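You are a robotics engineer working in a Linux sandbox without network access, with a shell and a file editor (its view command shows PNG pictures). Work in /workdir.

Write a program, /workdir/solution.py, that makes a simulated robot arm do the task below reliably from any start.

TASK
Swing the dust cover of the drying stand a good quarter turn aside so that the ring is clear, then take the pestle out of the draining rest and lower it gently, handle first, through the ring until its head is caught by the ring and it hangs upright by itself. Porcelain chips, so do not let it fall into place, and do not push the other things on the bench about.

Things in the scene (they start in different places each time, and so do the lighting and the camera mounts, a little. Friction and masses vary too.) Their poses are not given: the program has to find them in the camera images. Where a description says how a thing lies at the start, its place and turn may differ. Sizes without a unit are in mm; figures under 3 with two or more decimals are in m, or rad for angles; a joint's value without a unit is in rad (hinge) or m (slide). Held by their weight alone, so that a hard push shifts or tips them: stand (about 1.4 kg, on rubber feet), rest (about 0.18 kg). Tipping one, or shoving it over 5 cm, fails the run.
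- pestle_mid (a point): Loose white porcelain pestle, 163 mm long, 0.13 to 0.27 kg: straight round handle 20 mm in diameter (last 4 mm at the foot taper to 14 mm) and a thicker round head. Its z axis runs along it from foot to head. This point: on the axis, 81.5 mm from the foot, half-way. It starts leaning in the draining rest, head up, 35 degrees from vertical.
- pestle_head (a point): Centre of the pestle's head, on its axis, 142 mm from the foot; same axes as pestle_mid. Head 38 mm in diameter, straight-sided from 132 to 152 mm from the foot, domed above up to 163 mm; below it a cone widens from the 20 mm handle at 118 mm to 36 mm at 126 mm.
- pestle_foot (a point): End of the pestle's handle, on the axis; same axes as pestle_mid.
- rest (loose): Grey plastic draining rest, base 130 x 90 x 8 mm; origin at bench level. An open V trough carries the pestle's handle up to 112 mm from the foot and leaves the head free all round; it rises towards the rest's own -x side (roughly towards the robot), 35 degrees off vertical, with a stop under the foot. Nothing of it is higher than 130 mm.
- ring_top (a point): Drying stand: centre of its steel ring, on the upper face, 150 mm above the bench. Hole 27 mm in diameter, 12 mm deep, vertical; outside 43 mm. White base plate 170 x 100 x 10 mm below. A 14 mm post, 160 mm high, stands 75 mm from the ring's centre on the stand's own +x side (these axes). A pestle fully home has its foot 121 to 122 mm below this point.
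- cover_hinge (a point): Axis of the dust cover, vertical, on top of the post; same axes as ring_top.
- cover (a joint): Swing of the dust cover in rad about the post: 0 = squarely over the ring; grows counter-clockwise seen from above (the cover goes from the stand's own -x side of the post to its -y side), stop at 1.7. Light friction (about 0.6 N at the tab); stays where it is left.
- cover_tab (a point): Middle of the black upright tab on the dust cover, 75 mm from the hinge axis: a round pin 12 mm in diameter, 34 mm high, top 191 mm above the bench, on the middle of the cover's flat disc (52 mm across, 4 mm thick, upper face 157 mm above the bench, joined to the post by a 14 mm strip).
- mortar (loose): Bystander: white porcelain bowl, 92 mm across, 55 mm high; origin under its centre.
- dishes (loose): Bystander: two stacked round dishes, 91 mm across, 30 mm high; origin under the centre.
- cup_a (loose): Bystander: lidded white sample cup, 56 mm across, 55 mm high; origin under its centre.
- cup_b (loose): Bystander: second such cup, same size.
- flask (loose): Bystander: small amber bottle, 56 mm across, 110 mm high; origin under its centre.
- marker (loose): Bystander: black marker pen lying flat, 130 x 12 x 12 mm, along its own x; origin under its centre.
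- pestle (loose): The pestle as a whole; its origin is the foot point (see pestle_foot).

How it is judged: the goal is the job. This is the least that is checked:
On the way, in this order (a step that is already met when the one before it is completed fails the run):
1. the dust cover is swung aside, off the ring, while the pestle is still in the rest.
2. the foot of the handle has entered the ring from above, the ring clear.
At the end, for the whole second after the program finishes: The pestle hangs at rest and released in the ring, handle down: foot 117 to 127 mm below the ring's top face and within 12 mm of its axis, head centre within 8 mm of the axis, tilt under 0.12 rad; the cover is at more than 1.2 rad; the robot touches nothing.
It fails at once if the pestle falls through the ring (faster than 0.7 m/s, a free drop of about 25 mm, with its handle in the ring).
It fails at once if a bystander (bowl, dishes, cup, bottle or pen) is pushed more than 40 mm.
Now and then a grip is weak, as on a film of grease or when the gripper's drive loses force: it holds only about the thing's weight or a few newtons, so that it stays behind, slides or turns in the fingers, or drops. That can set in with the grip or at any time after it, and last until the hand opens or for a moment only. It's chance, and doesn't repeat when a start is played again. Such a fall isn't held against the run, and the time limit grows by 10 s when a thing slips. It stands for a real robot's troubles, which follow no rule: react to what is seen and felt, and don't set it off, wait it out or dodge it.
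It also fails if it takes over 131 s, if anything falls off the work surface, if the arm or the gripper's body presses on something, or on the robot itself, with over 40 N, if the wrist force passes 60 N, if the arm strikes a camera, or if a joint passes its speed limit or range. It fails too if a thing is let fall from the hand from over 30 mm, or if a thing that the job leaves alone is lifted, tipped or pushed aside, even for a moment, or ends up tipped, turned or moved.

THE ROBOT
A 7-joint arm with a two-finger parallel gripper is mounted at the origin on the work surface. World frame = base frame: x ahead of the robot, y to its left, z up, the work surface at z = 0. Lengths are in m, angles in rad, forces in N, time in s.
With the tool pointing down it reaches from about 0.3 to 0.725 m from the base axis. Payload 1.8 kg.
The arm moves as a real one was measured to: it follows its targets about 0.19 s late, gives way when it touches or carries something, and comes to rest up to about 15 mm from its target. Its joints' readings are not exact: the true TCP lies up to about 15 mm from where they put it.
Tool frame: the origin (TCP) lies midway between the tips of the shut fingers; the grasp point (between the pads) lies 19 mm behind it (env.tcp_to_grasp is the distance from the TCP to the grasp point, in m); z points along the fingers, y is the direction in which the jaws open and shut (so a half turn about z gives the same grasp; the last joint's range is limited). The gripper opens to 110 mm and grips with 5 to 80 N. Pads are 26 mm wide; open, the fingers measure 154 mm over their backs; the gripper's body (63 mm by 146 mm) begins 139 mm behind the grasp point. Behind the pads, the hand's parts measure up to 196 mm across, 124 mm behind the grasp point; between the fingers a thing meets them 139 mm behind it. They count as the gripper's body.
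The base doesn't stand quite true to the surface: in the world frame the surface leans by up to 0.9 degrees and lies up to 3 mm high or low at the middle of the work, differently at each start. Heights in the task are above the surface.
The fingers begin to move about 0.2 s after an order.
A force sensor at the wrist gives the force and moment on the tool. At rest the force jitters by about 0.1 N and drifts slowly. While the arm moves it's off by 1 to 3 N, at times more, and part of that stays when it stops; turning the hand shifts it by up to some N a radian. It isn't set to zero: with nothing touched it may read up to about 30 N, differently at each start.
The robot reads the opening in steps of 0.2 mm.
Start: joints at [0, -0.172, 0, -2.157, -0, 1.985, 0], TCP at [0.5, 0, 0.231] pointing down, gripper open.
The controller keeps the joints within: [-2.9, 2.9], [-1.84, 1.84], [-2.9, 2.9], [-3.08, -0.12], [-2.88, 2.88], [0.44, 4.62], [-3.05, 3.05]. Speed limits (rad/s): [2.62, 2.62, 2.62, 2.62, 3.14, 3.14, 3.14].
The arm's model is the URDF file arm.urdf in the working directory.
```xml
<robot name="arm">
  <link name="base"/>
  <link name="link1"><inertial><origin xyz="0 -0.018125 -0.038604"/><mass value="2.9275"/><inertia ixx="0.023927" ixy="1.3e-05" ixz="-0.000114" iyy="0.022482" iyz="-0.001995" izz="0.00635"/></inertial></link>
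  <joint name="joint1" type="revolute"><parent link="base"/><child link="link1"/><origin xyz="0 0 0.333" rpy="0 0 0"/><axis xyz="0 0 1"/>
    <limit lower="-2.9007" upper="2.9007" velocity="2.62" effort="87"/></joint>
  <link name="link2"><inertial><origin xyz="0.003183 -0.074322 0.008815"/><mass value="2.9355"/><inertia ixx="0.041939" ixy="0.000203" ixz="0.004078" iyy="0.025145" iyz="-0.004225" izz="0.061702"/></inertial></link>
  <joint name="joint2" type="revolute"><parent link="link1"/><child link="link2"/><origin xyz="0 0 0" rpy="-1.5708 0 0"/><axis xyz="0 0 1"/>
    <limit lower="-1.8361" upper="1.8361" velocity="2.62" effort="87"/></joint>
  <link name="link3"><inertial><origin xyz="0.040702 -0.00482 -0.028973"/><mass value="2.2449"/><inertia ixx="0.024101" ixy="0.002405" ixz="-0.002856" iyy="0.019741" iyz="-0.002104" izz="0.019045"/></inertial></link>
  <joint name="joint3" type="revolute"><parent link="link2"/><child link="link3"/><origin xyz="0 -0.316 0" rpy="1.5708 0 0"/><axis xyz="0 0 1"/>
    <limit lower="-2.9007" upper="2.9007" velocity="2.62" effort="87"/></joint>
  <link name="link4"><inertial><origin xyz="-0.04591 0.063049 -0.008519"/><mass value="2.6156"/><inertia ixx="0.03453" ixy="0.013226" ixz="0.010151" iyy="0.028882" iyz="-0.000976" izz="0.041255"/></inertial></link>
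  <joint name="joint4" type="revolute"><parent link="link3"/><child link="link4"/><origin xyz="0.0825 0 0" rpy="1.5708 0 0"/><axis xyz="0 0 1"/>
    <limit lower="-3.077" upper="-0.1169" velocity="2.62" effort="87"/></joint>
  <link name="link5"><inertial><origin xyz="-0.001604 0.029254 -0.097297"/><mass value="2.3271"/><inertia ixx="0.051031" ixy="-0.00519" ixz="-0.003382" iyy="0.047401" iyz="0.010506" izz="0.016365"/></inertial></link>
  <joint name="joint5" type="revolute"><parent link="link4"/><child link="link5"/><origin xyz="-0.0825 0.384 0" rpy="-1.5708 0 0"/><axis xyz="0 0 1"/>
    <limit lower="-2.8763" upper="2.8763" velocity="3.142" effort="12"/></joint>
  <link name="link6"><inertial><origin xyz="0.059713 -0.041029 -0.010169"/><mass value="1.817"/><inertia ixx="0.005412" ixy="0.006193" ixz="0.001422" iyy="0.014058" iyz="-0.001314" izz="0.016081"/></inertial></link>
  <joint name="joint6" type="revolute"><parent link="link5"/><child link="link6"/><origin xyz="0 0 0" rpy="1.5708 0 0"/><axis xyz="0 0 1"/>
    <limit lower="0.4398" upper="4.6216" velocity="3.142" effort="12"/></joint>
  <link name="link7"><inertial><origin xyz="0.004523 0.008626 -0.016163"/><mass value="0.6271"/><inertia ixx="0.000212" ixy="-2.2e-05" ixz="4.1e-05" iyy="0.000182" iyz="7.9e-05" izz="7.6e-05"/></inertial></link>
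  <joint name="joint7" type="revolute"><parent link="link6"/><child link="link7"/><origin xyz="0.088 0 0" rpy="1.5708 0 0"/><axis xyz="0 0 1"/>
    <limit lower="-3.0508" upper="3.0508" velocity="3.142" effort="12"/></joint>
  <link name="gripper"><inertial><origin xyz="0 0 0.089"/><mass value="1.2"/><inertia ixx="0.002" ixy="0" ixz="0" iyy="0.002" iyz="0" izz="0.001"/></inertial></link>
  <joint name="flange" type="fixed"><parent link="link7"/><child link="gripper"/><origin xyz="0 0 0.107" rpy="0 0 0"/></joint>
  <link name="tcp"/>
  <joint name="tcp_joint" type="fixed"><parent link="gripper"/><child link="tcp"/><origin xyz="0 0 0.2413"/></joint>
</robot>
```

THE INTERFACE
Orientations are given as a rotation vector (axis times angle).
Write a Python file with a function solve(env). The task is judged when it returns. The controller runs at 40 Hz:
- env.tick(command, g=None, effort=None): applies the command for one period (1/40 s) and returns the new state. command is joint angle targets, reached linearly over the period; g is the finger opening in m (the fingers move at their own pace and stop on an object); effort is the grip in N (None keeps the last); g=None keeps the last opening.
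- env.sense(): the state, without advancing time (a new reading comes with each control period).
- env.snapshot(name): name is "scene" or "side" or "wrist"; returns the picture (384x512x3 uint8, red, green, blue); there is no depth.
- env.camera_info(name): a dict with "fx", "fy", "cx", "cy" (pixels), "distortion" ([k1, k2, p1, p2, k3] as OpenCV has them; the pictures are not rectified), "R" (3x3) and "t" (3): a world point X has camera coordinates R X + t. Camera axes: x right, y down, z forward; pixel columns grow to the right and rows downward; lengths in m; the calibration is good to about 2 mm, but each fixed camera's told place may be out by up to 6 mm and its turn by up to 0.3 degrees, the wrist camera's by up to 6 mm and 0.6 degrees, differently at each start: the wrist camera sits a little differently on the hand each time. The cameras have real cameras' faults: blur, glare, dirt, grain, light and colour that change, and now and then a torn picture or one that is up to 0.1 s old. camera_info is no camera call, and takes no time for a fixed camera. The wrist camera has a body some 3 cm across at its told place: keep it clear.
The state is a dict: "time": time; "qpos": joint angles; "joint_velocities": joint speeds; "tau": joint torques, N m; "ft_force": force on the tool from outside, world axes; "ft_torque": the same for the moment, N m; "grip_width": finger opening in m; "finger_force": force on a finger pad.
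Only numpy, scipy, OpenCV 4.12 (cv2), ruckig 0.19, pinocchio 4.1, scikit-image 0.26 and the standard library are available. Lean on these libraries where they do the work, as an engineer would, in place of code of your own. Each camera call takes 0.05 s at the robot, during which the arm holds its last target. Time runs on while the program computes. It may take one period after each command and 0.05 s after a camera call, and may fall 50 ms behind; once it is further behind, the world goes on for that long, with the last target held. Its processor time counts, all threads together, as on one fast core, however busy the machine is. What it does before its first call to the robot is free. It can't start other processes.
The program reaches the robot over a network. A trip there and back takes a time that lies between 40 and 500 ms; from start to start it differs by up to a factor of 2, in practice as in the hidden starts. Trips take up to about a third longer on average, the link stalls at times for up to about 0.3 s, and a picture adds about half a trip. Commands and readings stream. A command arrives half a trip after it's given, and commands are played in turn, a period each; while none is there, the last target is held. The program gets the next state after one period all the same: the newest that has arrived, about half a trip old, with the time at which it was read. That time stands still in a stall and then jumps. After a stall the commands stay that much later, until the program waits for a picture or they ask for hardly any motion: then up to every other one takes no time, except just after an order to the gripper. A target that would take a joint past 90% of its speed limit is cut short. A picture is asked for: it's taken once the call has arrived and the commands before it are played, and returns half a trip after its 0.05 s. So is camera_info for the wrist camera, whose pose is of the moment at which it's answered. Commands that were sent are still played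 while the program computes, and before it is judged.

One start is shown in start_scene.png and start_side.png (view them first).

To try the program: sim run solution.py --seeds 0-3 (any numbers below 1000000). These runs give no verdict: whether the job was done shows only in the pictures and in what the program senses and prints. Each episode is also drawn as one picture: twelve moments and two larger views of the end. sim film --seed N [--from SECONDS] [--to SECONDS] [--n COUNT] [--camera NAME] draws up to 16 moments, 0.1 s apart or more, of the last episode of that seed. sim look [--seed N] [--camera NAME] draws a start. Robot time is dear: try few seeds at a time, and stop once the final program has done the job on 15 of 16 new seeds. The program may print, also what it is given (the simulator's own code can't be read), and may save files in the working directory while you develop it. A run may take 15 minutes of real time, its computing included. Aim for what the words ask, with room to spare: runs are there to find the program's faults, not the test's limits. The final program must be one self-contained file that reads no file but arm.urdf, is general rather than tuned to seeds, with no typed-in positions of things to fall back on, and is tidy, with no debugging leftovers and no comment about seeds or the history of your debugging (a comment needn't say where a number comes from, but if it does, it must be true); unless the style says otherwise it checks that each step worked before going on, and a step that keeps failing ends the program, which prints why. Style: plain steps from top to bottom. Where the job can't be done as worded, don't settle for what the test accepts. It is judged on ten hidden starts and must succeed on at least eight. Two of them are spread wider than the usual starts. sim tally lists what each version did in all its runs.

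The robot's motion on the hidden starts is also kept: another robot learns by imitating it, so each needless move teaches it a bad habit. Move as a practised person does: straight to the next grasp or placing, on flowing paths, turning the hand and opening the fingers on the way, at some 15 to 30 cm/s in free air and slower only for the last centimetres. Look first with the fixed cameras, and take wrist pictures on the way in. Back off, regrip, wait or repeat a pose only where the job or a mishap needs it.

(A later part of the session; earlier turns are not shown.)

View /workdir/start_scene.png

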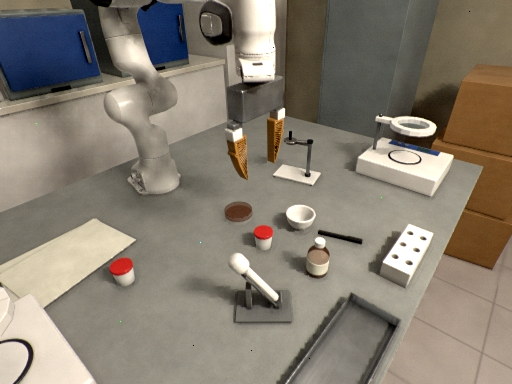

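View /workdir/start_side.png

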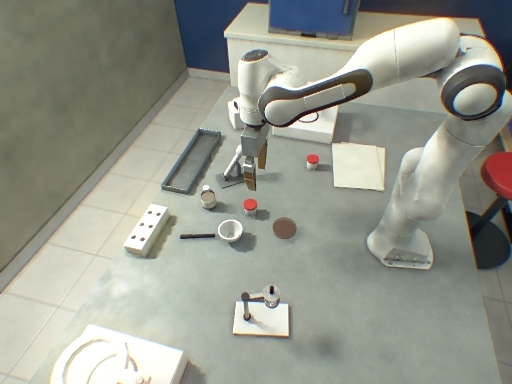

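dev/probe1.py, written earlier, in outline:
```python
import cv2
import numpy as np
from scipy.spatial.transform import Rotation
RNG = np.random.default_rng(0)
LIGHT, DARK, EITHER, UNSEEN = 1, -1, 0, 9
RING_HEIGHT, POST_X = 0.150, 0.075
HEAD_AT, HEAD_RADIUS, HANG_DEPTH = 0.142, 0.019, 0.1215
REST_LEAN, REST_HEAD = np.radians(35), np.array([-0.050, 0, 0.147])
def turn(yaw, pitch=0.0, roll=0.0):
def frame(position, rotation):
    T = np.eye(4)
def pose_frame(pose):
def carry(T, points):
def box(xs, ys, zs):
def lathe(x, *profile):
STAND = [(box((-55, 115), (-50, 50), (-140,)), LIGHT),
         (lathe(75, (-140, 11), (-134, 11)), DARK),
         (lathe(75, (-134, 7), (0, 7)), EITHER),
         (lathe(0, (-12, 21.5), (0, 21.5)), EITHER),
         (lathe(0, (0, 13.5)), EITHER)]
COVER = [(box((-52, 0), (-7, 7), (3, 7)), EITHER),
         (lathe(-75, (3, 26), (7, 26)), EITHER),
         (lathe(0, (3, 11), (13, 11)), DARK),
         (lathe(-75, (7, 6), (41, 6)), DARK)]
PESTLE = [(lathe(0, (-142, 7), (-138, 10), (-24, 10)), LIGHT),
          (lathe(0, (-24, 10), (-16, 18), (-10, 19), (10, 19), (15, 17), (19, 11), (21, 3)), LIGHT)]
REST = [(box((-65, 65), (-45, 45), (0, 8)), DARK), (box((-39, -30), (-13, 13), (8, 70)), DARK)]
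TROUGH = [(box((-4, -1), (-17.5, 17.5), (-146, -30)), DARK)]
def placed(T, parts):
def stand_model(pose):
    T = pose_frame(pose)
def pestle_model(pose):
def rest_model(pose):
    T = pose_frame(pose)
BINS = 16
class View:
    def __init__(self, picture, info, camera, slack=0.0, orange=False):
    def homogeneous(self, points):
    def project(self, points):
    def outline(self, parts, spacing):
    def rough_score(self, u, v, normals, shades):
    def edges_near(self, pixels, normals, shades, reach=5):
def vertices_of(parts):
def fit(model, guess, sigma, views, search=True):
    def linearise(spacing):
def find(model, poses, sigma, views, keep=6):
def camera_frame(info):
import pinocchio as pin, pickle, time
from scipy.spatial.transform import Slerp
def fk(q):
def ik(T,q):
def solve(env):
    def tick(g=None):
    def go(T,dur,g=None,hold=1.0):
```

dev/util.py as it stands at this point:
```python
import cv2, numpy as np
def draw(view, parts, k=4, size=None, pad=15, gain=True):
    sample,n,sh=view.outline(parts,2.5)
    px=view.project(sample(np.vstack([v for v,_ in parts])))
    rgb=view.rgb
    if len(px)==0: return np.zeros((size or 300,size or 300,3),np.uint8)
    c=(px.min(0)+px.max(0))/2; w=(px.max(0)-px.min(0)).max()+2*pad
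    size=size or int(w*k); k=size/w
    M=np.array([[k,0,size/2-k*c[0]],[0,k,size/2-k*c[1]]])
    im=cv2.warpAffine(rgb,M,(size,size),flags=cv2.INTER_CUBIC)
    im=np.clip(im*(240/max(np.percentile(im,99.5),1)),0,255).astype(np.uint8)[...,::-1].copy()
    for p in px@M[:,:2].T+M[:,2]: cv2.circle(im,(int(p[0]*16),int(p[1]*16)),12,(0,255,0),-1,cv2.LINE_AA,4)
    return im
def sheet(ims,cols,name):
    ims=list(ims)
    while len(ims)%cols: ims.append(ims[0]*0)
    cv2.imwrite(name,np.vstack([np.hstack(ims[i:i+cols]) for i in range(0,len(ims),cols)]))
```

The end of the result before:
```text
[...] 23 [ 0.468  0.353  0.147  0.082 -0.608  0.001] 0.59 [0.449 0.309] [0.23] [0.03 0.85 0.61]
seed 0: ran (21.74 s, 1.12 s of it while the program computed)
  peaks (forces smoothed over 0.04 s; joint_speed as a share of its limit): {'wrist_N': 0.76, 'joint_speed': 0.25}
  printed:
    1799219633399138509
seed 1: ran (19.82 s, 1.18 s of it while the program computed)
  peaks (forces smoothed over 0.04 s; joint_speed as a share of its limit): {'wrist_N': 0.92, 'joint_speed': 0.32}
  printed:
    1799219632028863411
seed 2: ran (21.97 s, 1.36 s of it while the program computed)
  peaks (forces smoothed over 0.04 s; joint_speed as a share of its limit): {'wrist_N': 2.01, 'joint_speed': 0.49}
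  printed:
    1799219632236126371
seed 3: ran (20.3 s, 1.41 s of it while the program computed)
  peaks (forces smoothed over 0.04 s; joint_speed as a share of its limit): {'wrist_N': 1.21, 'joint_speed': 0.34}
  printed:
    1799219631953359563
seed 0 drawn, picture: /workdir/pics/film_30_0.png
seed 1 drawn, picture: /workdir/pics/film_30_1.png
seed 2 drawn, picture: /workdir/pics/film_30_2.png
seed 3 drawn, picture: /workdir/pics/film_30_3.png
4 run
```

```bash
cd /workdir; cat > dev/plot.py <<'E'
import cv2,numpy as np
COL=[(0,0,220),(0,160,0),(220,0,0),(0,160,200),(200,0,200),(200,160,0),(0,0,0)]
def plot(t,Y,title='',w=1000,h=260,lim=None,marks=()):
    Y=np.asarray(Y,float).reshape(len(t),-1); t=np.asarray(t)
    im=np.full((h,w,3),255,np.uint8); lo,hi=lim or (Y.min(),Y.max()+1e-9)
    X=40+(t-t[0])/(t[-1]-t[0])*(w-45); f=lambda y:h-15-(y-lo)/(hi-lo)*(h-30)
    for y in np.linspace(lo,hi,5):
        cv2.line(im,(40,int(f(y))),(w,int(f(y))),(220,)*3); cv2.putText(im,'%.3g'%y,(0,int(f(y))),0,.38,(0,0,0))
    for s in range(int(t[0])+1,int(t[-1])+1):
        x=int(40+(s-t[0])/(t[-1]-t[0])*(w-45)); cv2.line(im,(x,0),(x,h),(235,)*3); cv2.putText(im,str(s),(x,h-2),0,.33,(0,0,0))
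    for k in range(Y.shape[1]): cv2.polylines(im,[np.c_[X,np.clip(f(Y[:,k]),-5,h+5)].astype(np.int32)],False,COL[k%7],1,cv2.LINE_AA)
    cv2.putText(im,title,(50,12),0,.45,(0,0,0)); return im
E
cat > dev/t4.py <<'E'
import sys; sys.path.insert(0,'dev')
from probe1 import *; from plot import *; from util import *
np.set_printoptions(precision=2,suppress=True,linewidth=200)
ims=[];W=[]
for s in range(4):
    D=pickle.load(open(f'data/p1_s{s}.pkl','rb')); L=D['L']
    t=np.array([x[1]['time'] for x in L]); qc=np.array([x[0] for x in L]); q=np.array([x[1]['qpos'] for x in L])
    e=np.array([fk(a)[:3,3]-fk(b)[:3,3] for a,b in zip(q,qc)])*1e3
    f=np.array([x[1]['ft_force'] for x in L])
    if s<3: ims+=[plot(t,e,'tcp err',lim=(-12,12)),plot(t,(q-qc)*1e3,'q err',lim=(-20,20)),plot(t,f-f[0],'F'),plot(t,np.array([x[1]['ft_torque'] for x in L])-L[0][1]['ft_torque'],'M')]
    W+=[x[1][...,::-1] for x in D['S'][1:]]
    for x in D['S']: print(x[2]['time'],x[4]['time'],(x[2]['qpos']-x[4]['qpos'])*1e3,x[2]['grip_width'])
sheet(ims,2,'dev/a.png'); sheet(W,4,'dev/b.png')
E
python dev/t4.py
```

View /workdir/dev/a.png

View /workdir/dev/b.png

```text
2.9 3.3667 [-0.01  0.01 -0.01  0.    0.    0.    0.  ] 0.11050000000000001
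7.025 7.4583 [-0.01 -0.    0.   -0.01 -0.01 -0.   -0.  ] 0.03995
16.5917 17.0417 [ 0.   -0.    0.    0.   -0.01 -0.01 -0.  ] 0.07004
2.1417 2.4167 [-0.01 -0.    0.    0.    0.   -0.    0.  ] 0.11050000000000001
5.7917 6.0667 [-0. -0. -0. -0.  0.  0.  0.] 0.03995
14.9583 15.2417 [ 0.   -0.   -0.   -0.    0.   -0.    0.01] 0.07004
3.1083 3.55 [-0.    0.   -0.   -0.01  0.   -0.   -0.  ] 0.11050000000000001
7.1583 7.625 [ 0.01 -0.01  0.01  0.01  0.    0.01 -0.01] 0.03995
16.7917 17.2583 [-0.01  0.01  0.   -0.01  0.   -0.    0.  ] 0.07004
2.4833 2.725 [-0.   -0.01 -0.    0.   -0.01  0.   -0.  ] 0.11050000000000001
6.1833 6.45 [ 0.01  0.   -0.01 -0.01  0.    0.    0.01] 0.03995
15.4667 15.75 [-0.   -0.   -0.   -0.01  0.    0.01  0.01] 0.07004
```

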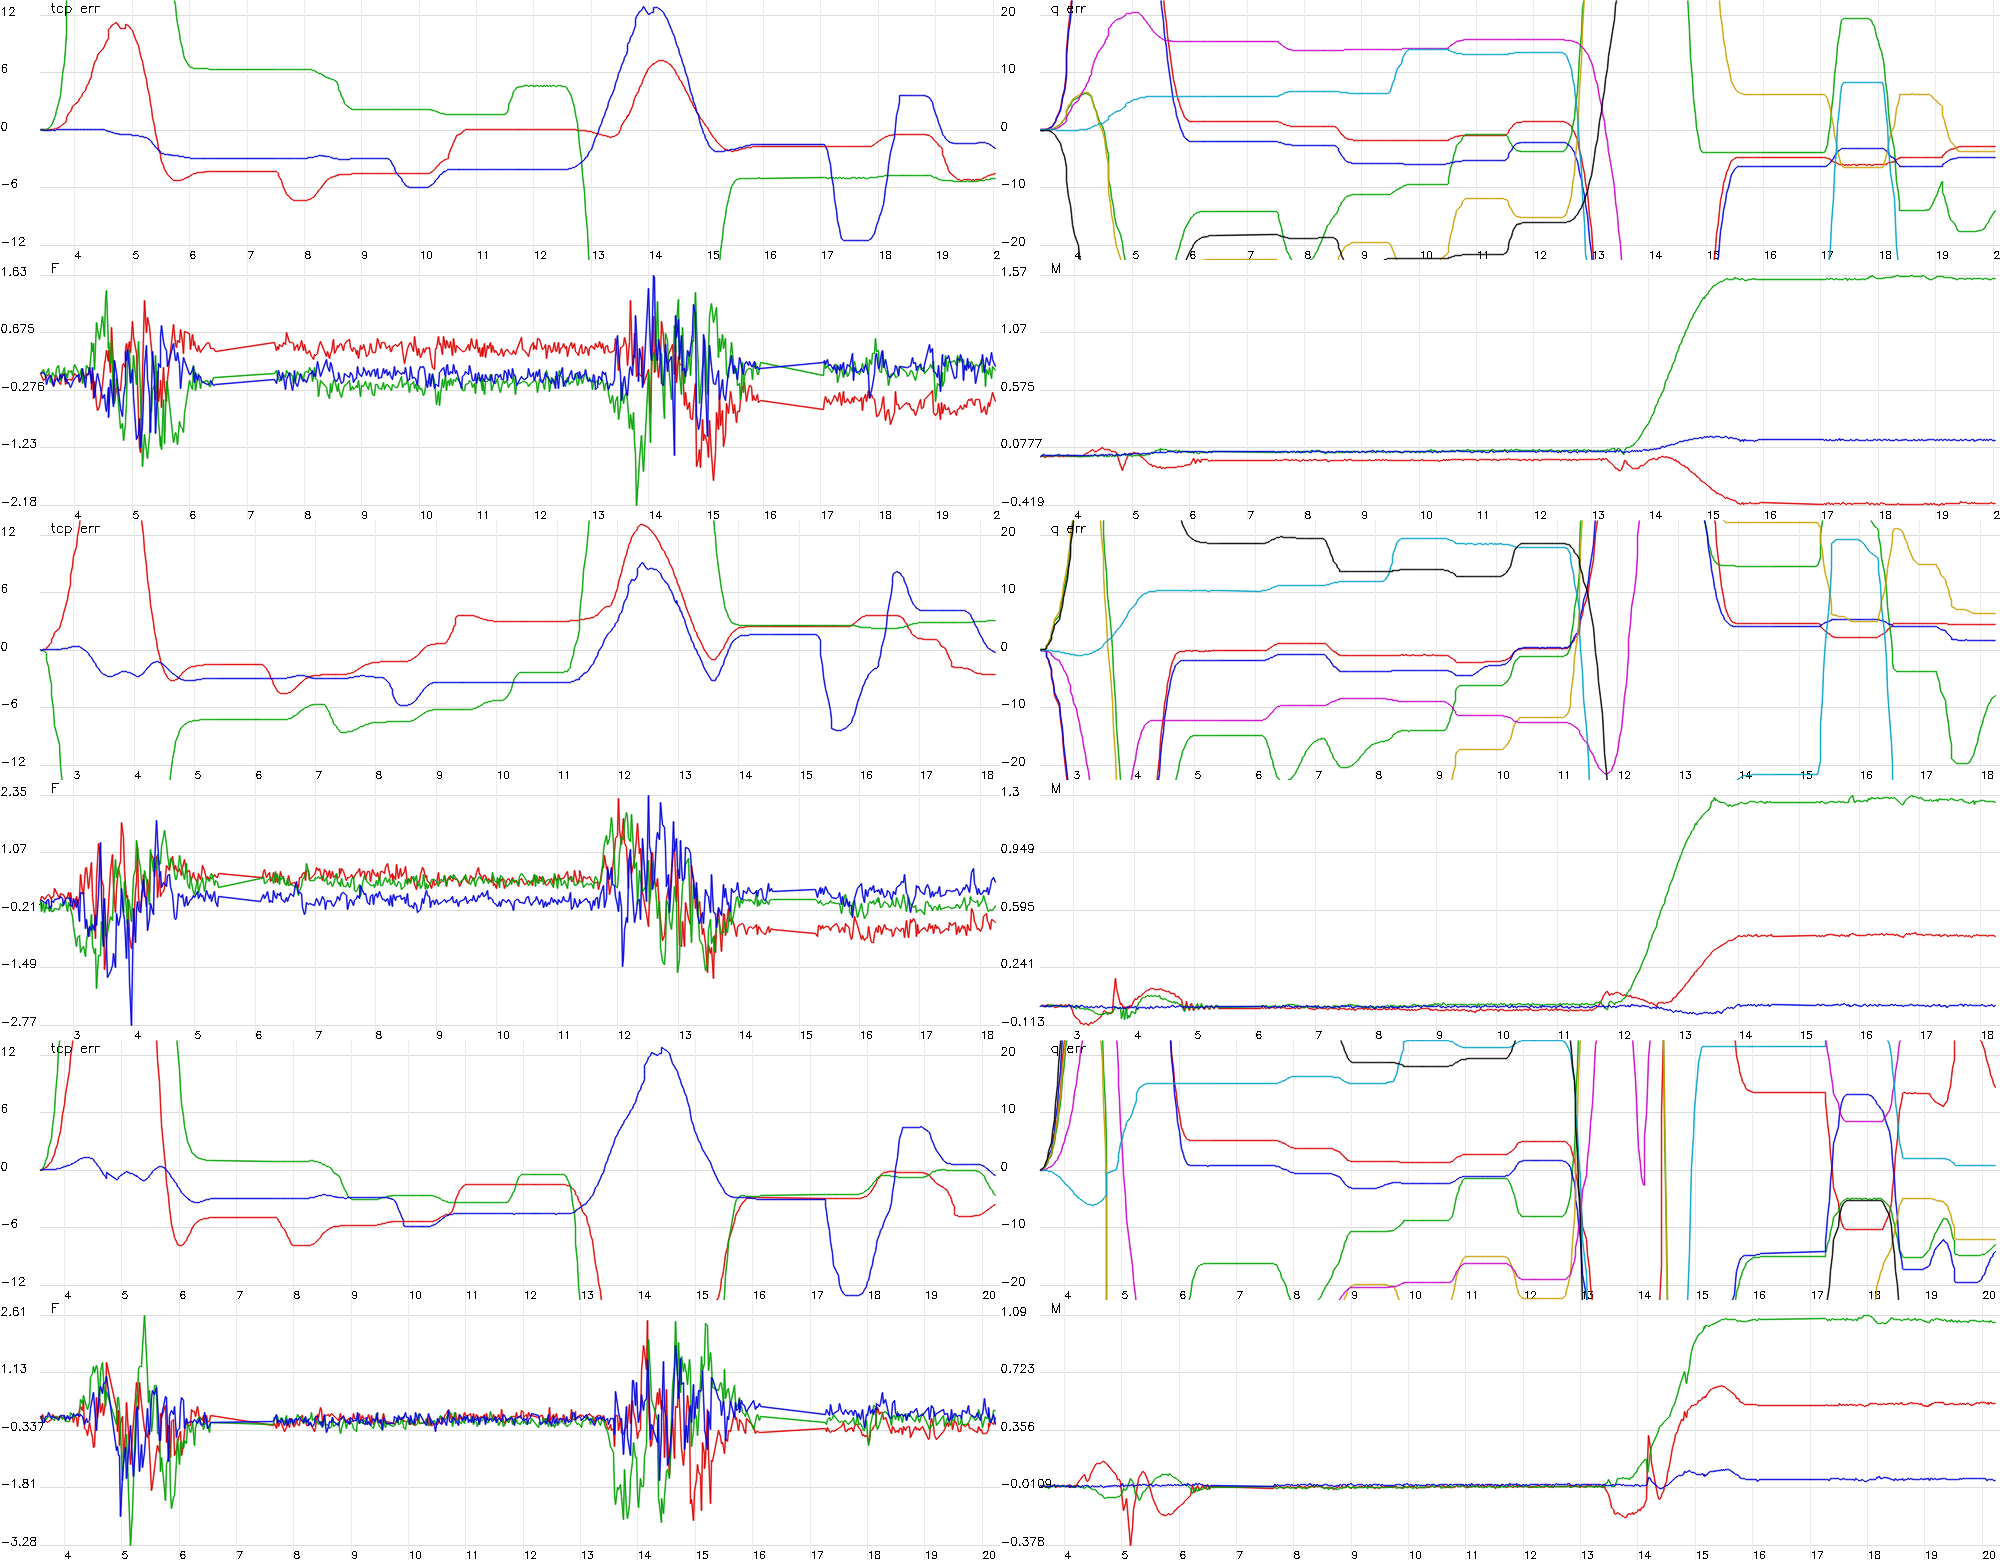

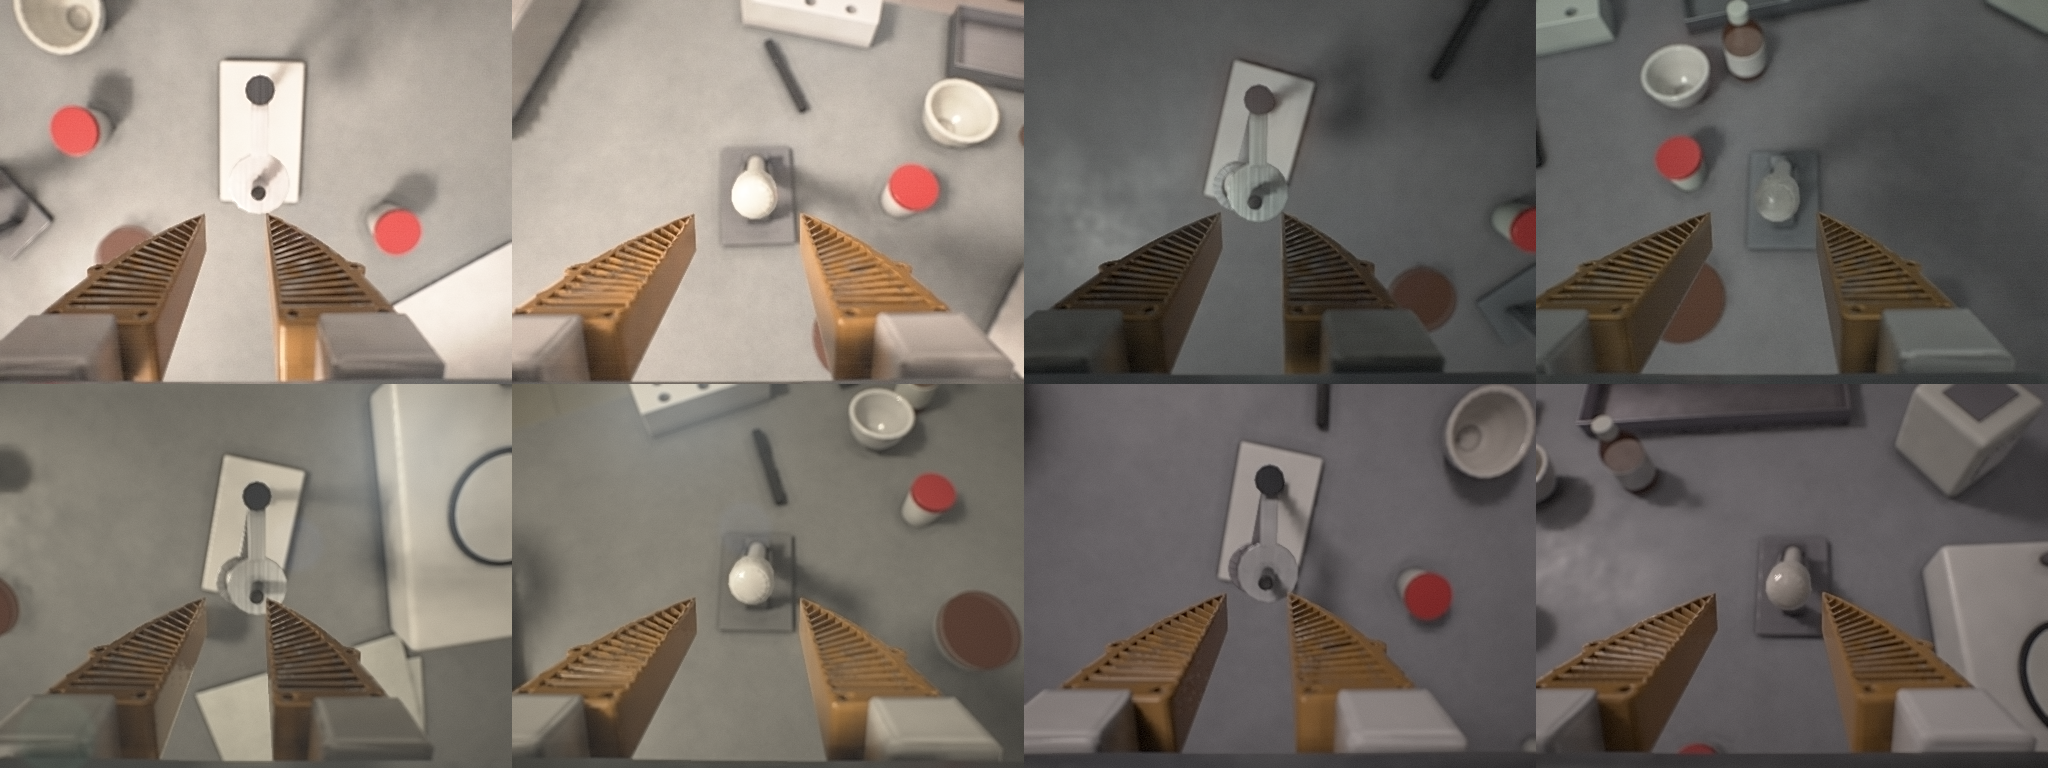

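```bash
cd /workdir; cat > dev/t5.py <<'E'
import sys; sys.path.insert(0,'dev')
from probe1 import *; from plot import *; from util import *
np.set_printoptions(precision=3,suppress=True,linewidth=200)
ims=[]
for s in range(4):
    D=pickle.load(open(f'data/p1_s{s}.pkl','rb')); L=D['L']
    t=np.array([x[1]['time'] for x in L]); qc=np.array([x[0] for x in L]); q=np.array([x[1]['qpos'] for x in L]); v=np.array([x[1]['joint_velocities'] for x in L]); tau=np.array([x[1]['tau'] for x in L])
    print('seed',s,'trip',D['S'][1][4]['time']-D['S'][1][2]['time'],'q',qc[119],qc[460])
    print(np.round(np.diff(t[:130])*40,1).tolist())
    for a,b in ((0,120),(320,460)):
        tt=np.arange(b-a)/40; off=np.max(t[a+25:b]-tt[25:]); ts=t[a:b]-off
        best=None
        for dl in np.arange(0,.8,.01):
            R=[];r=0
            for j in range(7):
                e=np.interp(ts-dl,tt,qc[a:b,j])-q[a:b,j]; m=abs(v[a:b,j])>.02
                if m.sum()<8: R.append([np.nan]*3); continue
                acc=np.gradient(cv2.GaussianBlur(v[a:b,j],(1,0),0,sigmaY=2)[:,0] if 0 else v[a:b,j])*40
                A=np.c_[v[a:b,j],np.sign(v[a:b,j]),acc][m]; x=np.linalg.lstsq(A,e[m],rcond=None)[0]; R.append(x); r+=((A@x-e[m])**2).sum()
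            if best is None or r<best[0]: best=(r,dl,np.array(R))
        print(best[:2]); print(best[2].T)
    for k in (119,159,199,239,279,319,459,499,539,579): print(((qc-q)[k]*1e3).round(1), (tau[k]-pin.computeGeneralizedGravity(M,DD,q[k])).round(2))
E
python dev/t5.py
```

```text
seed 0 trip 0.4333 q [-0.168 -0.134 -0.159 -2.114 -0.02   1.979  0.106] [ 0.223 -0.532  0.154 -2.87   0.087  2.949  0.028]
[2.7, 1.0, 1.0, 1.0, 2.0, 1.0, 1.0, 1.0, 1.0, 1.3, 1.0, 1.0, 1.0, 1.0, 1.0, 0.3, 0.0, 0.0, 0.7, 1.0, 1.0, 1.0, 1.0, 1.0, 2.7, 1.0, 1.0, 1.0, 2.0, 1.0, 1.0, 1.0, 1.0, 0.3, 0.3, 1.0, 1.0, 1.0, 1.0, 1.0, 2.3, 1.0, 1.0, 1.0, 1.0, 0.3, 0.0, 0.0, 1.0, 1.0, 1.0, 1.0, 1.0, 3.3, 1.0, 1.0, 1.0, 0.3, 0.0, 0.7, 1.0, 1.0, 1.0, 1.0, 1.0, 2.0, 1.0, 1.0, 1.0, 1.0, 1.7, 1.0, 1.0, 1.0, 1.0, 0.7, 1.0, 1.0, 1.0, 1.0, 1.0, 1.0, 0.0, 0.0, 0.3, 1.0, 1.0, 1.0, 1.0, 1.0, 4.3, 1.0, 1.0, 0.0, 0.0, 0.7, 1.0, 1.0, 1.0, 1.0, 1.0, 3.0, 1.0, 1.0, 1.0, 0.3, 0.0, 0.0, 0.3, 1.0, 1.0, 1.0, 1.0, 1.0, 4.3, 1.0, 1.0, 2.0, 1.0, 41.7, 1.0, 1.0, 0.7, 0.0, 0.7, 1.0, 1.0, 1.0, 1.0]
(np.float64(0.001324444308286764), np.float64(0.52))
[[ 0.14   0.132  0.13   0.073    nan    nan  0.254]
 [ 0.     0.017 -0.003  0.027    nan    nan  0.015]
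 [ 0.005  0.017  0.004  0.014    nan    nan -0.   ]]
(np.float64(0.0027001470980290805), np.float64(0.62))
[[ 0.041  0.145  0.019  0.136  0.004  0.063  0.025]
 [ 0.004  0.02   0.006  0.005  0.028  0.022  0.034]
 [-0.     0.    -0.003  0.008 -0.012 -0.002 -0.018]]
[ -1.5  14.2   2.   22.5 -15.5  -5.9  18.3] [-0.57  0.14 -0.43  1.55 -0.67  0.19  0.4 ]
[ -0.6  15.9   2.6  24.3 -13.9  -6.7  18.7] [-0.34  0.08 -0.23  1.54 -0.59  0.18  0.41]
[  1.7  11.3   5.8  19.5 -13.9  -6.4  22.4] [ 0.35  0.02  0.55  1.39 -0.54  0.12  0.38]
[  1.8   9.5   5.9  21.8 -14.1 -14.   22.3] [ 0.37 -0.2   0.59  1.47 -0.55 -0.12  0.38]
[  0.9   0.8   5.3  12.  -15.7 -13.1  21.7] [ 0.13 -0.65  0.37  1.08 -0.62 -0.21  0.39]
[ -1.4   3.7   2.1  15.2 -15.7 -13.5  16.1] [-0.52 -0.54 -0.39  1.24 -0.7  -0.17  0.32]
[  4.8   4.    6.4  -6.2  28.6  27.9 -26.9] [ 0.59 -0.1   0.58 -0.06  0.83  0.95 -0.38]
[  6.1 -13.6   3.2   6.5  28.5  -8.3 -27.8] [ 0.65 -1.19  0.34  1.39  0.83  0.25 -0.4 ]
[  4.8  10.3   6.4  -4.6  28.6  27.8 -26.5] [ 0.62 -0.03  0.59  0.03  0.83  0.95 -0.39]
[  2.9  13.9   4.8   3.7  27.4  25.9 -28.3] [ 0.38  0.03  0.35  0.63  0.81  0.96 -0.4 ]
seed 1 trip 0.27500000000000036 q [ 0.29  -0.102  0.282 -2.08   0.035  1.975 -0.131] [-0.22  -0.864 -0.007 -3.086 -0.061  2.829  0.07 ]
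[1.0, 1.0, 1.0, 1.0, 0.0, 0.3, 1.0, 1.0, 1.0, 0.3, 1.0, 1.0, 3.0, 1.0, 1.0, 1.0, 1.3, 1.0, 1.0, 1.0, 0.3, 1.0, 1.0, 1.7, 1.0, 1.0, 1.0, 1.0, 1.0, 1.0, 1.0, 1.0, 1.0, 1.0, 1.0, 1.0, 0.7, 1.0, 1.0, 1.3, 1.0, 1.0, 0.3, 0.7, 1.0, 1.0, 1.7, 1.0, 1.0, 1.0, 1.0, 1.0, 1.3, 1.0, 1.0, 1.0, 1.0, 1.0, 0.3, 1.0, 1.0, 1.7, 1.0, 1.0, 0.7, 0.7, 1.0, 1.0, 1.0, 1.0, 1.0, 1.0, 1.0, 1.0, 1.7, 1.0, 1.0, 1.0, 1.0, 1.0, 0.7, 1.0, 1.0, 1.0, 1.0, 1.0, 1.0, 1.3, 1.0, 1.0, 0.3, 1.0, 1.0, 1.0, 1.0, 1.0, 1.3, 1.0, 1.0, 1.0, 0.7, 1.0, 1.0, 1.7, 1.0, 1.0, 0.7, 1.0, 1.0, 1.3, 1.0, 1.0, 0.7, 1.0, 1.0, 0.7, 1.0, 1.0, 1.0, 27.7, 1.0, 0.7, 1.0, 1.0, 1.0, 1.0, 1.0, 1.0, 1.0]
(np.float64(0.002932622713363548), np.float64(0.31))
[[ 0.121  0.142  0.118  0.265  0.164    nan  0.252]
 [-0.     0.022  0.001  0.016  0.017    nan  0.017]
 [ 0.006  0.018  0.004  0.009  0.003    nan  0.   ]]
(np.float64(0.003240269148426481), np.float64(0.37))
[[ 0.029  0.119 -0.03   0.108 -0.023  0.055  0.001]
 [ 0.005  0.02   0.006  0.01   0.023  0.02   0.027]
 [-0.001  0.002  0.002  0.005 -0.012 -0.    -0.042]]
[  0.2  14.8   1.8  24.   12.2 -10.3 -18.5] [ 0.38  0.55  0.43  1.62  0.61  0.06 -0.38]
[ -1.2  15.6   0.8  25.1   9.7 -11.2 -19.3] [ 0.03  0.55  0.09  1.64  0.46  0.04 -0.38]
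[  1.   16.    3.7  25.5   8.5 -11.9 -13.6] [ 0.66  0.57  0.79  1.63  0.47 -0.01 -0.35]
[  0.9  14.1   3.5  25.9   8.9 -19.4 -13.9] [ 0.64  0.48  0.76  1.57  0.48 -0.29 -0.33]
[  1.9   6.2   2.6  17.3  11.4 -18.4 -12.8] [ 0.74  0.1   0.77  1.18  0.6  -0.39 -0.3 ]
[ -0.2   1.1  -0.4  11.7  12.6 -17.8 -18.5] [ 0.14 -0.1   0.09  0.91  0.57 -0.43 -0.36]
[ -4.6 -14.6  -4.1 -22.1 -25.1  21.7  24.9] [-0.51 -0.8  -0.37  0.16 -0.8   0.96  0.4 ]
[ -2.2 -21.6  -5.3  -4.9 -23.6 -16.4  23.5] [-0.37 -0.65 -0.4   0.11 -0.76 -0.3   0.36]
[ -4.6   3.7  -4.  -14.8 -25.   25.   24.9] [-0.52  0.13 -0.37  0.19 -0.8   0.9   0.4 ]
[ -4.4   7.9  -1.7  -6.3 -24.4  28.5  26. ] [-0.42  0.21 -0.19  0.19 -0.81  0.99  0.4 ]
seed 2 trip 0.46670000000000034 q [-0.318 -0.025 -0.426 -2.     0.001  1.97  -0.582] [-0.405 -0.435  1.102 -2.448 -0.272  2.504  1.328]
[1.0, 0.0, 1.0, 1.0, 1.0, 1.0, 1.0, 2.0, 1.0, 1.0, 1.0, 1.0, 1.0, 1.0, 1.0, 1.0, 1.0, 1.0, 1.0, 1.3, 1.0, 1.0, 1.0, 1.0, 1.0, 1.0, 1.0, 1.0, 1.0, 1.0, 1.0, 1.0, 1.0, 1.0, 1.0, 1.0, 1.0, 1.0, 1.0, 1.0, 1.0, 1.0, 1.0, 1.0, 1.0, 1.0, 0.0, 0.0, 0.0, 0.0, 0.0, 0.0, 7.0, 1.0, 0.7, 0.0, 0.3, 1.0, 1.0, 1.0, 1.0, 1.0, 3.0, 1.0, 1.0, 1.0, 0.7, 0.0, 0.0, 0.7, 1.0, 1.0, 1.0, 1.0, 1.0, 2.0, 1.0, 1.0, 1.0, 1.0, 1.3, 1.0, 1.0, 1.0, 1.0, 1.0, 2.3, 1.0, 1.0, 1.0, 0.7, 1.0, 1.0, 1.0, 1.0, 1.0, 1.0, 0.0, 1.0, 1.0, 1.0, 1.0, 1.0, 1.0, 1.7, 1.0, 1.0, 1.0, 1.0, 1.3, 1.0, 1.0, 1.0, 1.0, 1.0, 1.0, 1.0, 1.0, 1.0, 44.0, 0.7, 1.0, 1.0, 1.0, 1.0, 1.0, 2.0, 1.0, 1.0]
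(np.float64(0.03505969079017089), np.float64(0.63))
[[ 0.024  0.149  0.038  0.19  -0.147    nan  0.036]
 [ 0.006  0.018 -0.001  0.013  0.021    nan  0.022]
 [-0.     0.004 -0.002 -0.002 -0.       nan -0.004]]
(np.float64(0.05957023633035262), np.float64(0.53))
[[ 0.188  0.171  0.126  0.153  0.12   0.15   0.123]
 [-0.005  0.022 -0.003  0.021  0.025  0.008  0.011]
 [ 0.01   0.003 -0.002  0.001  0.002  0.002 -0.   ]]
[ -5.2  16.3  -0.7  26.2  23.7 -15.  -26.7] [-0.55  0.02 -0.43  1.52  0.97 -0.13 -0.39]
[ -3.8  20.    0.5  29.6  23.9 -16.3 -25. ] [-0.14  0.12 -0.03  1.5   0.98 -0.18 -0.4 ]
[ -1.4  10.7   2.5  20.   20.4 -15.  -18.7] [ 0.27 -0.14  0.37  1.22  0.93 -0.22 -0.33]
[ -1.3   8.7   2.3  23.4  19.5 -22.5 -18.1] [ 0.29 -0.51  0.4   1.49  0.91 -0.41 -0.31]
[ -2.7   1.4   1.1  15.   16.2 -21.2 -19.3] [-0.21 -0.9  -0.08  1.17  0.72 -0.48 -0.33]
[ -5.    8.1  -1.6  22.4  19.1 -22.5 -25.5] [-0.76 -0.63 -0.71  1.51  0.77 -0.42 -0.39]
[-13.4  15.1  14.5  24.2 -24.  -21.5  27.4] [-0.45  0.26  0.62  1.45 -0.84 -0.33  0.38]
[ 10.4   5.  -11.   18.7  -8.4 -27.1   5.4] [ 0.49 -0.23 -0.79  1.06 -0.34 -0.42  0.07]
[-12.3  11.9  14.6   5.1 -23.7  -2.   27.1] [-0.55  0.29  0.55 -0.22 -0.86 -0.11  0.39]
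[-14.4  13.   14.2  12.1 -24.6  -0.8  27.6] [-0.36  0.27  0.66  0.7  -0.85  0.2   0.39]
seed 3 trip 0.26670000000000016 q [ 0.169  0.019  0.181 -1.945 -0.005  1.973  0.081] [ 0.13  -0.297 -0.918 -2.474  0.455  2.697 -1.168]
[1.0, 0.3, 0.7, 1.0, 1.0, 1.7, 1.0, 1.0, 1.7, 1.0, 1.0, 0.7, 0.7, 1.0, 1.0, 1.3, 1.0, 1.0, 1.0, 1.0, 1.0, 1.0, 0.7, 0.7, 1.0, 1.0, 1.0, 1.0, 1.0, 1.0, 0.3, 1.0, 1.0, 1.0, 2.7, 1.0, 1.0, 1.0, 1.0, 1.0, 0.7, 1.0, 1.0, 0.7, 0.7, 1.0, 1.0, 1.3, 1.0, 1.0, 1.0, 1.7, 1.0, 1.0, 0.7, 1.0, 1.0, 1.0, 1.0, 1.0, 1.0, 1.0, 1.0, 1.0, 1.3, 1.0, 1.0, 1.0, 1.0, 1.0, 1.0, 0.7, 0.7, 1.0, 1.0, 1.0, 1.3, 1.0, 1.0, 0.3, 1.0, 1.0, 1.0, 1.0, 1.0, 1.0, 1.0, 1.0, 1.0, 1.0, 1.0, 1.0, 1.0, 1.0, 0.7, 1.0, 1.0, 1.7, 1.0, 1.0, 0.7, 0.0, 0.0, 1.0, 1.0, 1.0, 3.3, 0.7, 0.7, 1.0, 1.0, 2.0, 1.0, 1.0, 1.3, 1.0, 1.0, 0.7, 1.0, 28.3, 1.0, 1.0, 0.7, 1.0, 1.0, 1.0, 0.3, 1.0, 1.0]
(np.float64(6.0545819948107015e-05), np.float64(0.39))
[[ 0.076  0.153  0.069  0.135    nan    nan  0.04 ]
 [ 0.003  0.015  0.004  0.025    nan    nan  0.016]
 [ 0.007  0.005  0.005 -0.002    nan    nan  0.005]]
(np.float64(0.022009591891352907), np.float64(0.37))
[[ 0.131  0.176  0.1    0.158  0.094  0.121  0.1  ]
 [ 0.003  0.018 -0.002  0.015  0.029  0.012  0.018]
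 [ 0.006  0.003 -0.006  0.004 -0.001  0.001 -0.001]]
[  3.   16.    3.9  26.6  -4.7 -11.7  17.8] [ 0.74 -0.29  0.85  1.45 -0.01 -0.06  0.34]
[  2.4  16.8   3.3  28.2  -6.3 -13.7  17.1] [ 0.55 -0.33  0.62  1.49 -0.11 -0.12  0.34]
[  4.1  17.    4.6  28.4  -7.1 -14.4  21.4] [ 0.95 -0.26  1.04  1.47 -0.09 -0.14  0.4 ]
[  4.   15.2   4.5  28.7  -6.7 -21.8  21.1] [ 0.97 -0.37  1.06  1.42 -0.08 -0.44  0.38]
[  3.8   6.5   4.3  18.2  -5.1 -19.8  20.6] [ 0.97 -0.78  1.05  0.96 -0.02 -0.51  0.4 ]
[  1.1   3.4   1.8  14.4  -4.3 -19.1  15.1] [ 0.23 -0.9   0.29  0.78 -0.08 -0.53  0.33]
[ 15.5  16.5 -10.4  15.8  30.3  11.8 -28.4] [ 0.25 -0.28 -0.82  1.56  0.99  0.71 -0.41]
[-14.5   1.3  14.9   9.9  -4.1  -8.1   5.6] [-0.99 -1.04  0.52  1.47 -0.19  0.09  0.03]
[ 13.2   7.1  -9.3   2.   28.4  11.8 -28.4] [ 0.27 -0.36 -0.81  0.12  1.    0.35 -0.38]
[ 14.1  11.5 -10.3   8.5  29.6  12.1 -29.5] [ 0.22 -0.26 -0.87  0.8   0.99  0.53 -0.39]
```

```bash
cd /workdir; cat > dev/t6.py <<'E'
import sys; sys.path.insert(0,'dev')
from probe1 import *
from scipy.optimize import least_squares
np.set_printoptions(precision=3,suppress=True,linewidth=200)
G=[]
for s in range(4):
    L=pickle.load(open(f'data/p1_s{s}.pkl','rb'))['L']
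    for grp in ((119,159,199,239,279,319),(459,499,539,579)):
        g=[]
        for k in grp:
            if abs(L[k][1]['qpos']-L[k-2][1]['qpos']).max()>2e-4: continue
            q=L[k][1]['qpos']; tau=np.mean([L[i][1]['tau'] for i in range(k-2,k+1)],0)
            g.append((q,L[k][0]-q,tau-pin.computeGeneralizedGravity(M,DD,q),pin.computeFrameJacobian(M,DD,q,F,pin.LOCAL_WORLD_ALIGNED).copy(),fk(q)[:3,2]))
        if len(g)>1: G.append(g)
def K(p,J,z):
    J=J.copy(); J[:3]+=np.cross(J[3:].T,-p[9]*z).T
    return np.diag(p[:7])+J.T@np.diag([p[7]]*3+[p[8]]*3)@J
def res(p,show=False):
    r=[]
    for g in G:
        x=np.array([t-K(p,J,z)@e for q,e,t,J,z in g]); r.append((x-x.mean(0)).ravel())
        if show: print(x.mean(0))
    return np.concatenate(r)
o=least_squares(res,[40,30,50,25,35,25,10,750,15,.24]); print(o.x,o.fun.std()); res(o.x,1)
for g in G:
    print(np.array([K(o.x,J,z)@e for q,e,t,J,z in g]))
E
python dev/t6.py
```

```text
[ 39.913  29.887  49.405  24.884  35.166  24.91    9.976 398.406  15.639   0.245] 0.006372097469292897
[-0.214  0.007 -0.29  -0.022  0.035 -0.033  0.024]
[-0.181  0.361 -0.181  0.052  0.035 -0.013  0.038]
[-0.011 -0.44   0.026  1.57  -0.023  0.464  0.013]
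[-0.277 -0.082 -0.321  0.008  0.019 -0.023  0.038]
[ 0.058 -0.449  0.08  -0.131  0.044 -0.091  0.027]
[-0.384 -0.51  -0.447  0.009  0.033 -0.027  0.012]
[[-0.347  0.123 -0.14   1.576 -0.719  0.228  0.37 ]
 [ 0.565  0.016  0.842  1.407 -0.574  0.162  0.374]
 [ 0.354 -0.662  0.645  1.105 -0.657 -0.176  0.36 ]
 [-0.317 -0.549 -0.108  1.27  -0.723 -0.142  0.305]]
[[ 0.571  0.185  0.622  1.559  0.58   0.059 -0.439]
 [ 0.837  0.238  0.967  1.58   0.436  0.006 -0.379]
 [ 0.82   0.106  0.939  1.529  0.449 -0.288 -0.379]
 [ 0.922 -0.274  0.954  1.137  0.564 -0.365 -0.333]
 [ 0.312 -0.471  0.269  0.862  0.545 -0.418 -0.39 ]]
[[-0.504 -0.36  -0.402 -1.39  -0.781  0.506  0.387]
 [-0.502  0.565 -0.396 -1.392 -0.78   0.433  0.385]]
[[-0.276  0.09  -0.11   1.542  0.952 -0.112 -0.434]
 [ 0.071 -0.801  0.238  1.16   0.705 -0.458 -0.363]
 [-0.506 -0.549 -0.385  1.495  0.753 -0.407 -0.424]]
[[ 0.682  0.151  0.755  1.581 -0.053  0.028  0.319]
 [ 0.9    0.205  0.959  1.601 -0.14  -0.066  0.369]
 [ 0.905  0.078  0.965  1.548 -0.127 -0.354  0.366]
 [ 0.905 -0.336  0.963  1.087 -0.063 -0.419  0.37 ]
 [ 0.167 -0.46   0.208  0.921 -0.104 -0.442  0.315]]
[[ 0.645  0.231 -0.36   1.544  0.961  0.728 -0.408]
 [-0.608 -0.534  0.97   1.443 -0.221  0.112  0.019]
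 [ 0.599  0.243 -0.437  0.789  0.973  0.56  -0.409]]
```

```bash
cd /workdir; cat > dev/t7.py <<'E'
import sys; sys.path.insert(0,'dev')
from probe1 import *; from plot import *; from util import *
from scipy.signal import savgol_filter as sg
np.set_printoptions(precision=3,suppress=True,linewidth=200)
FL=M.getFrameId('gripper')
ims=[np.full((300,500,3),255,np.uint8) for _ in range(7)]
ALL=[]
for s in range(4):
    L=pickle.load(open(f'data/p1_s{s}.pkl','rb'))['L']
    t=np.array([x[1]['time'] for x in L]); t,i=np.unique(t,return_index=True)
    tt=np.arange(t[0],t[-1],.025); I=lambda k:np.array([np.interp(tt,t,c) for c in np.array([L[j][1][k] for j in i]).T]).T
    q,v,tau=I('qpos'),I('joint_velocities'),I('tau'); a=sg(v,7,2,1,.025,axis=0)
    r=tau-np.array([pin.rnea(M,DD,*x).copy() for x in zip(q,v,a)]); ok=q[:,3]>-3.05
    out=[]
    for j in range(7):
        m=(abs(v[:,j])>.012)&ok
        for x,y in zip(v[m,j],r[m,j]): cv2.circle(ims[j],(int(250+np.sign(x)*np.sqrt(abs(x))*240),int(150-y*60)),1,COL[s],-1)
        A=np.c_[np.sign(v[:,j]),v[:,j],np.ones(len(v)),a[:,j]][m]; x=np.linalg.lstsq(A,r[m,j],rcond=None)[0]; out.append(np.r_[x,(A@x-r[m,j]).std()])
    print(np.array(out).T)
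for im in ims:
    for y in range(-2,3): cv2.line(im,(0,150-60*y),(500,150-60*y),(200,)*3)
sheet(ims,4,'dev/a.png')
E
python dev/t7.py
```

View /workdir/dev/a.png

```text
[[ 0.761  0.794  0.678  0.847  0.843  0.433  0.404]
 [ 0.544  0.484  0.66   0.036  0.236 -0.047  0.264]
 [-0.065 -0.657 -0.015  0.72   0.112  0.433 -0.009]
 [ 0.176  0.379  0.153  0.152  0.177 -0.11   0.063]
 [ 0.094  0.064  0.092  0.026  0.009  0.047  0.009]]
[[ 0.779  0.882  0.652  0.852  0.923  0.429  0.405]
 [ 0.37  -0.068  1.015  0.004 -0.297 -0.016  0.205]
 [ 0.144 -0.257  0.196  0.781  0.126  0.429 -0.002]
 [ 0.366  0.354  0.371  0.178  0.089 -0.11   0.059]
 [ 0.1    0.096  0.096  0.031  0.015  0.023  0.014]]
[[ 0.784  0.954  0.731  0.852  0.881  0.588  0.389]
 [ 0.031 -0.082  0.323  0.031  0.289 -0.052  0.008]
 [-0.026 -0.754 -0.153  0.691  0.095  0.208  0.007]
 [ 0.224  0.242  0.181  0.18   0.086 -0.071  0.037]
 [ 0.36   0.117  0.261  0.08   0.046  0.056  0.012]]
[[ 0.795  0.924  0.747  0.841  0.5    0.357  0.386]
 [-0.188  0.267  0.562  0.15   0.095  0.076  0.003]
 [-0.101 -1.181  0.18   0.659  0.5    0.357 -0.002]
 [ 0.113  0.275  0.037  0.153  0.084 -0.044  0.031]
 [ 0.316  0.072  0.164  0.063  0.007  0.032  0.009]]
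```

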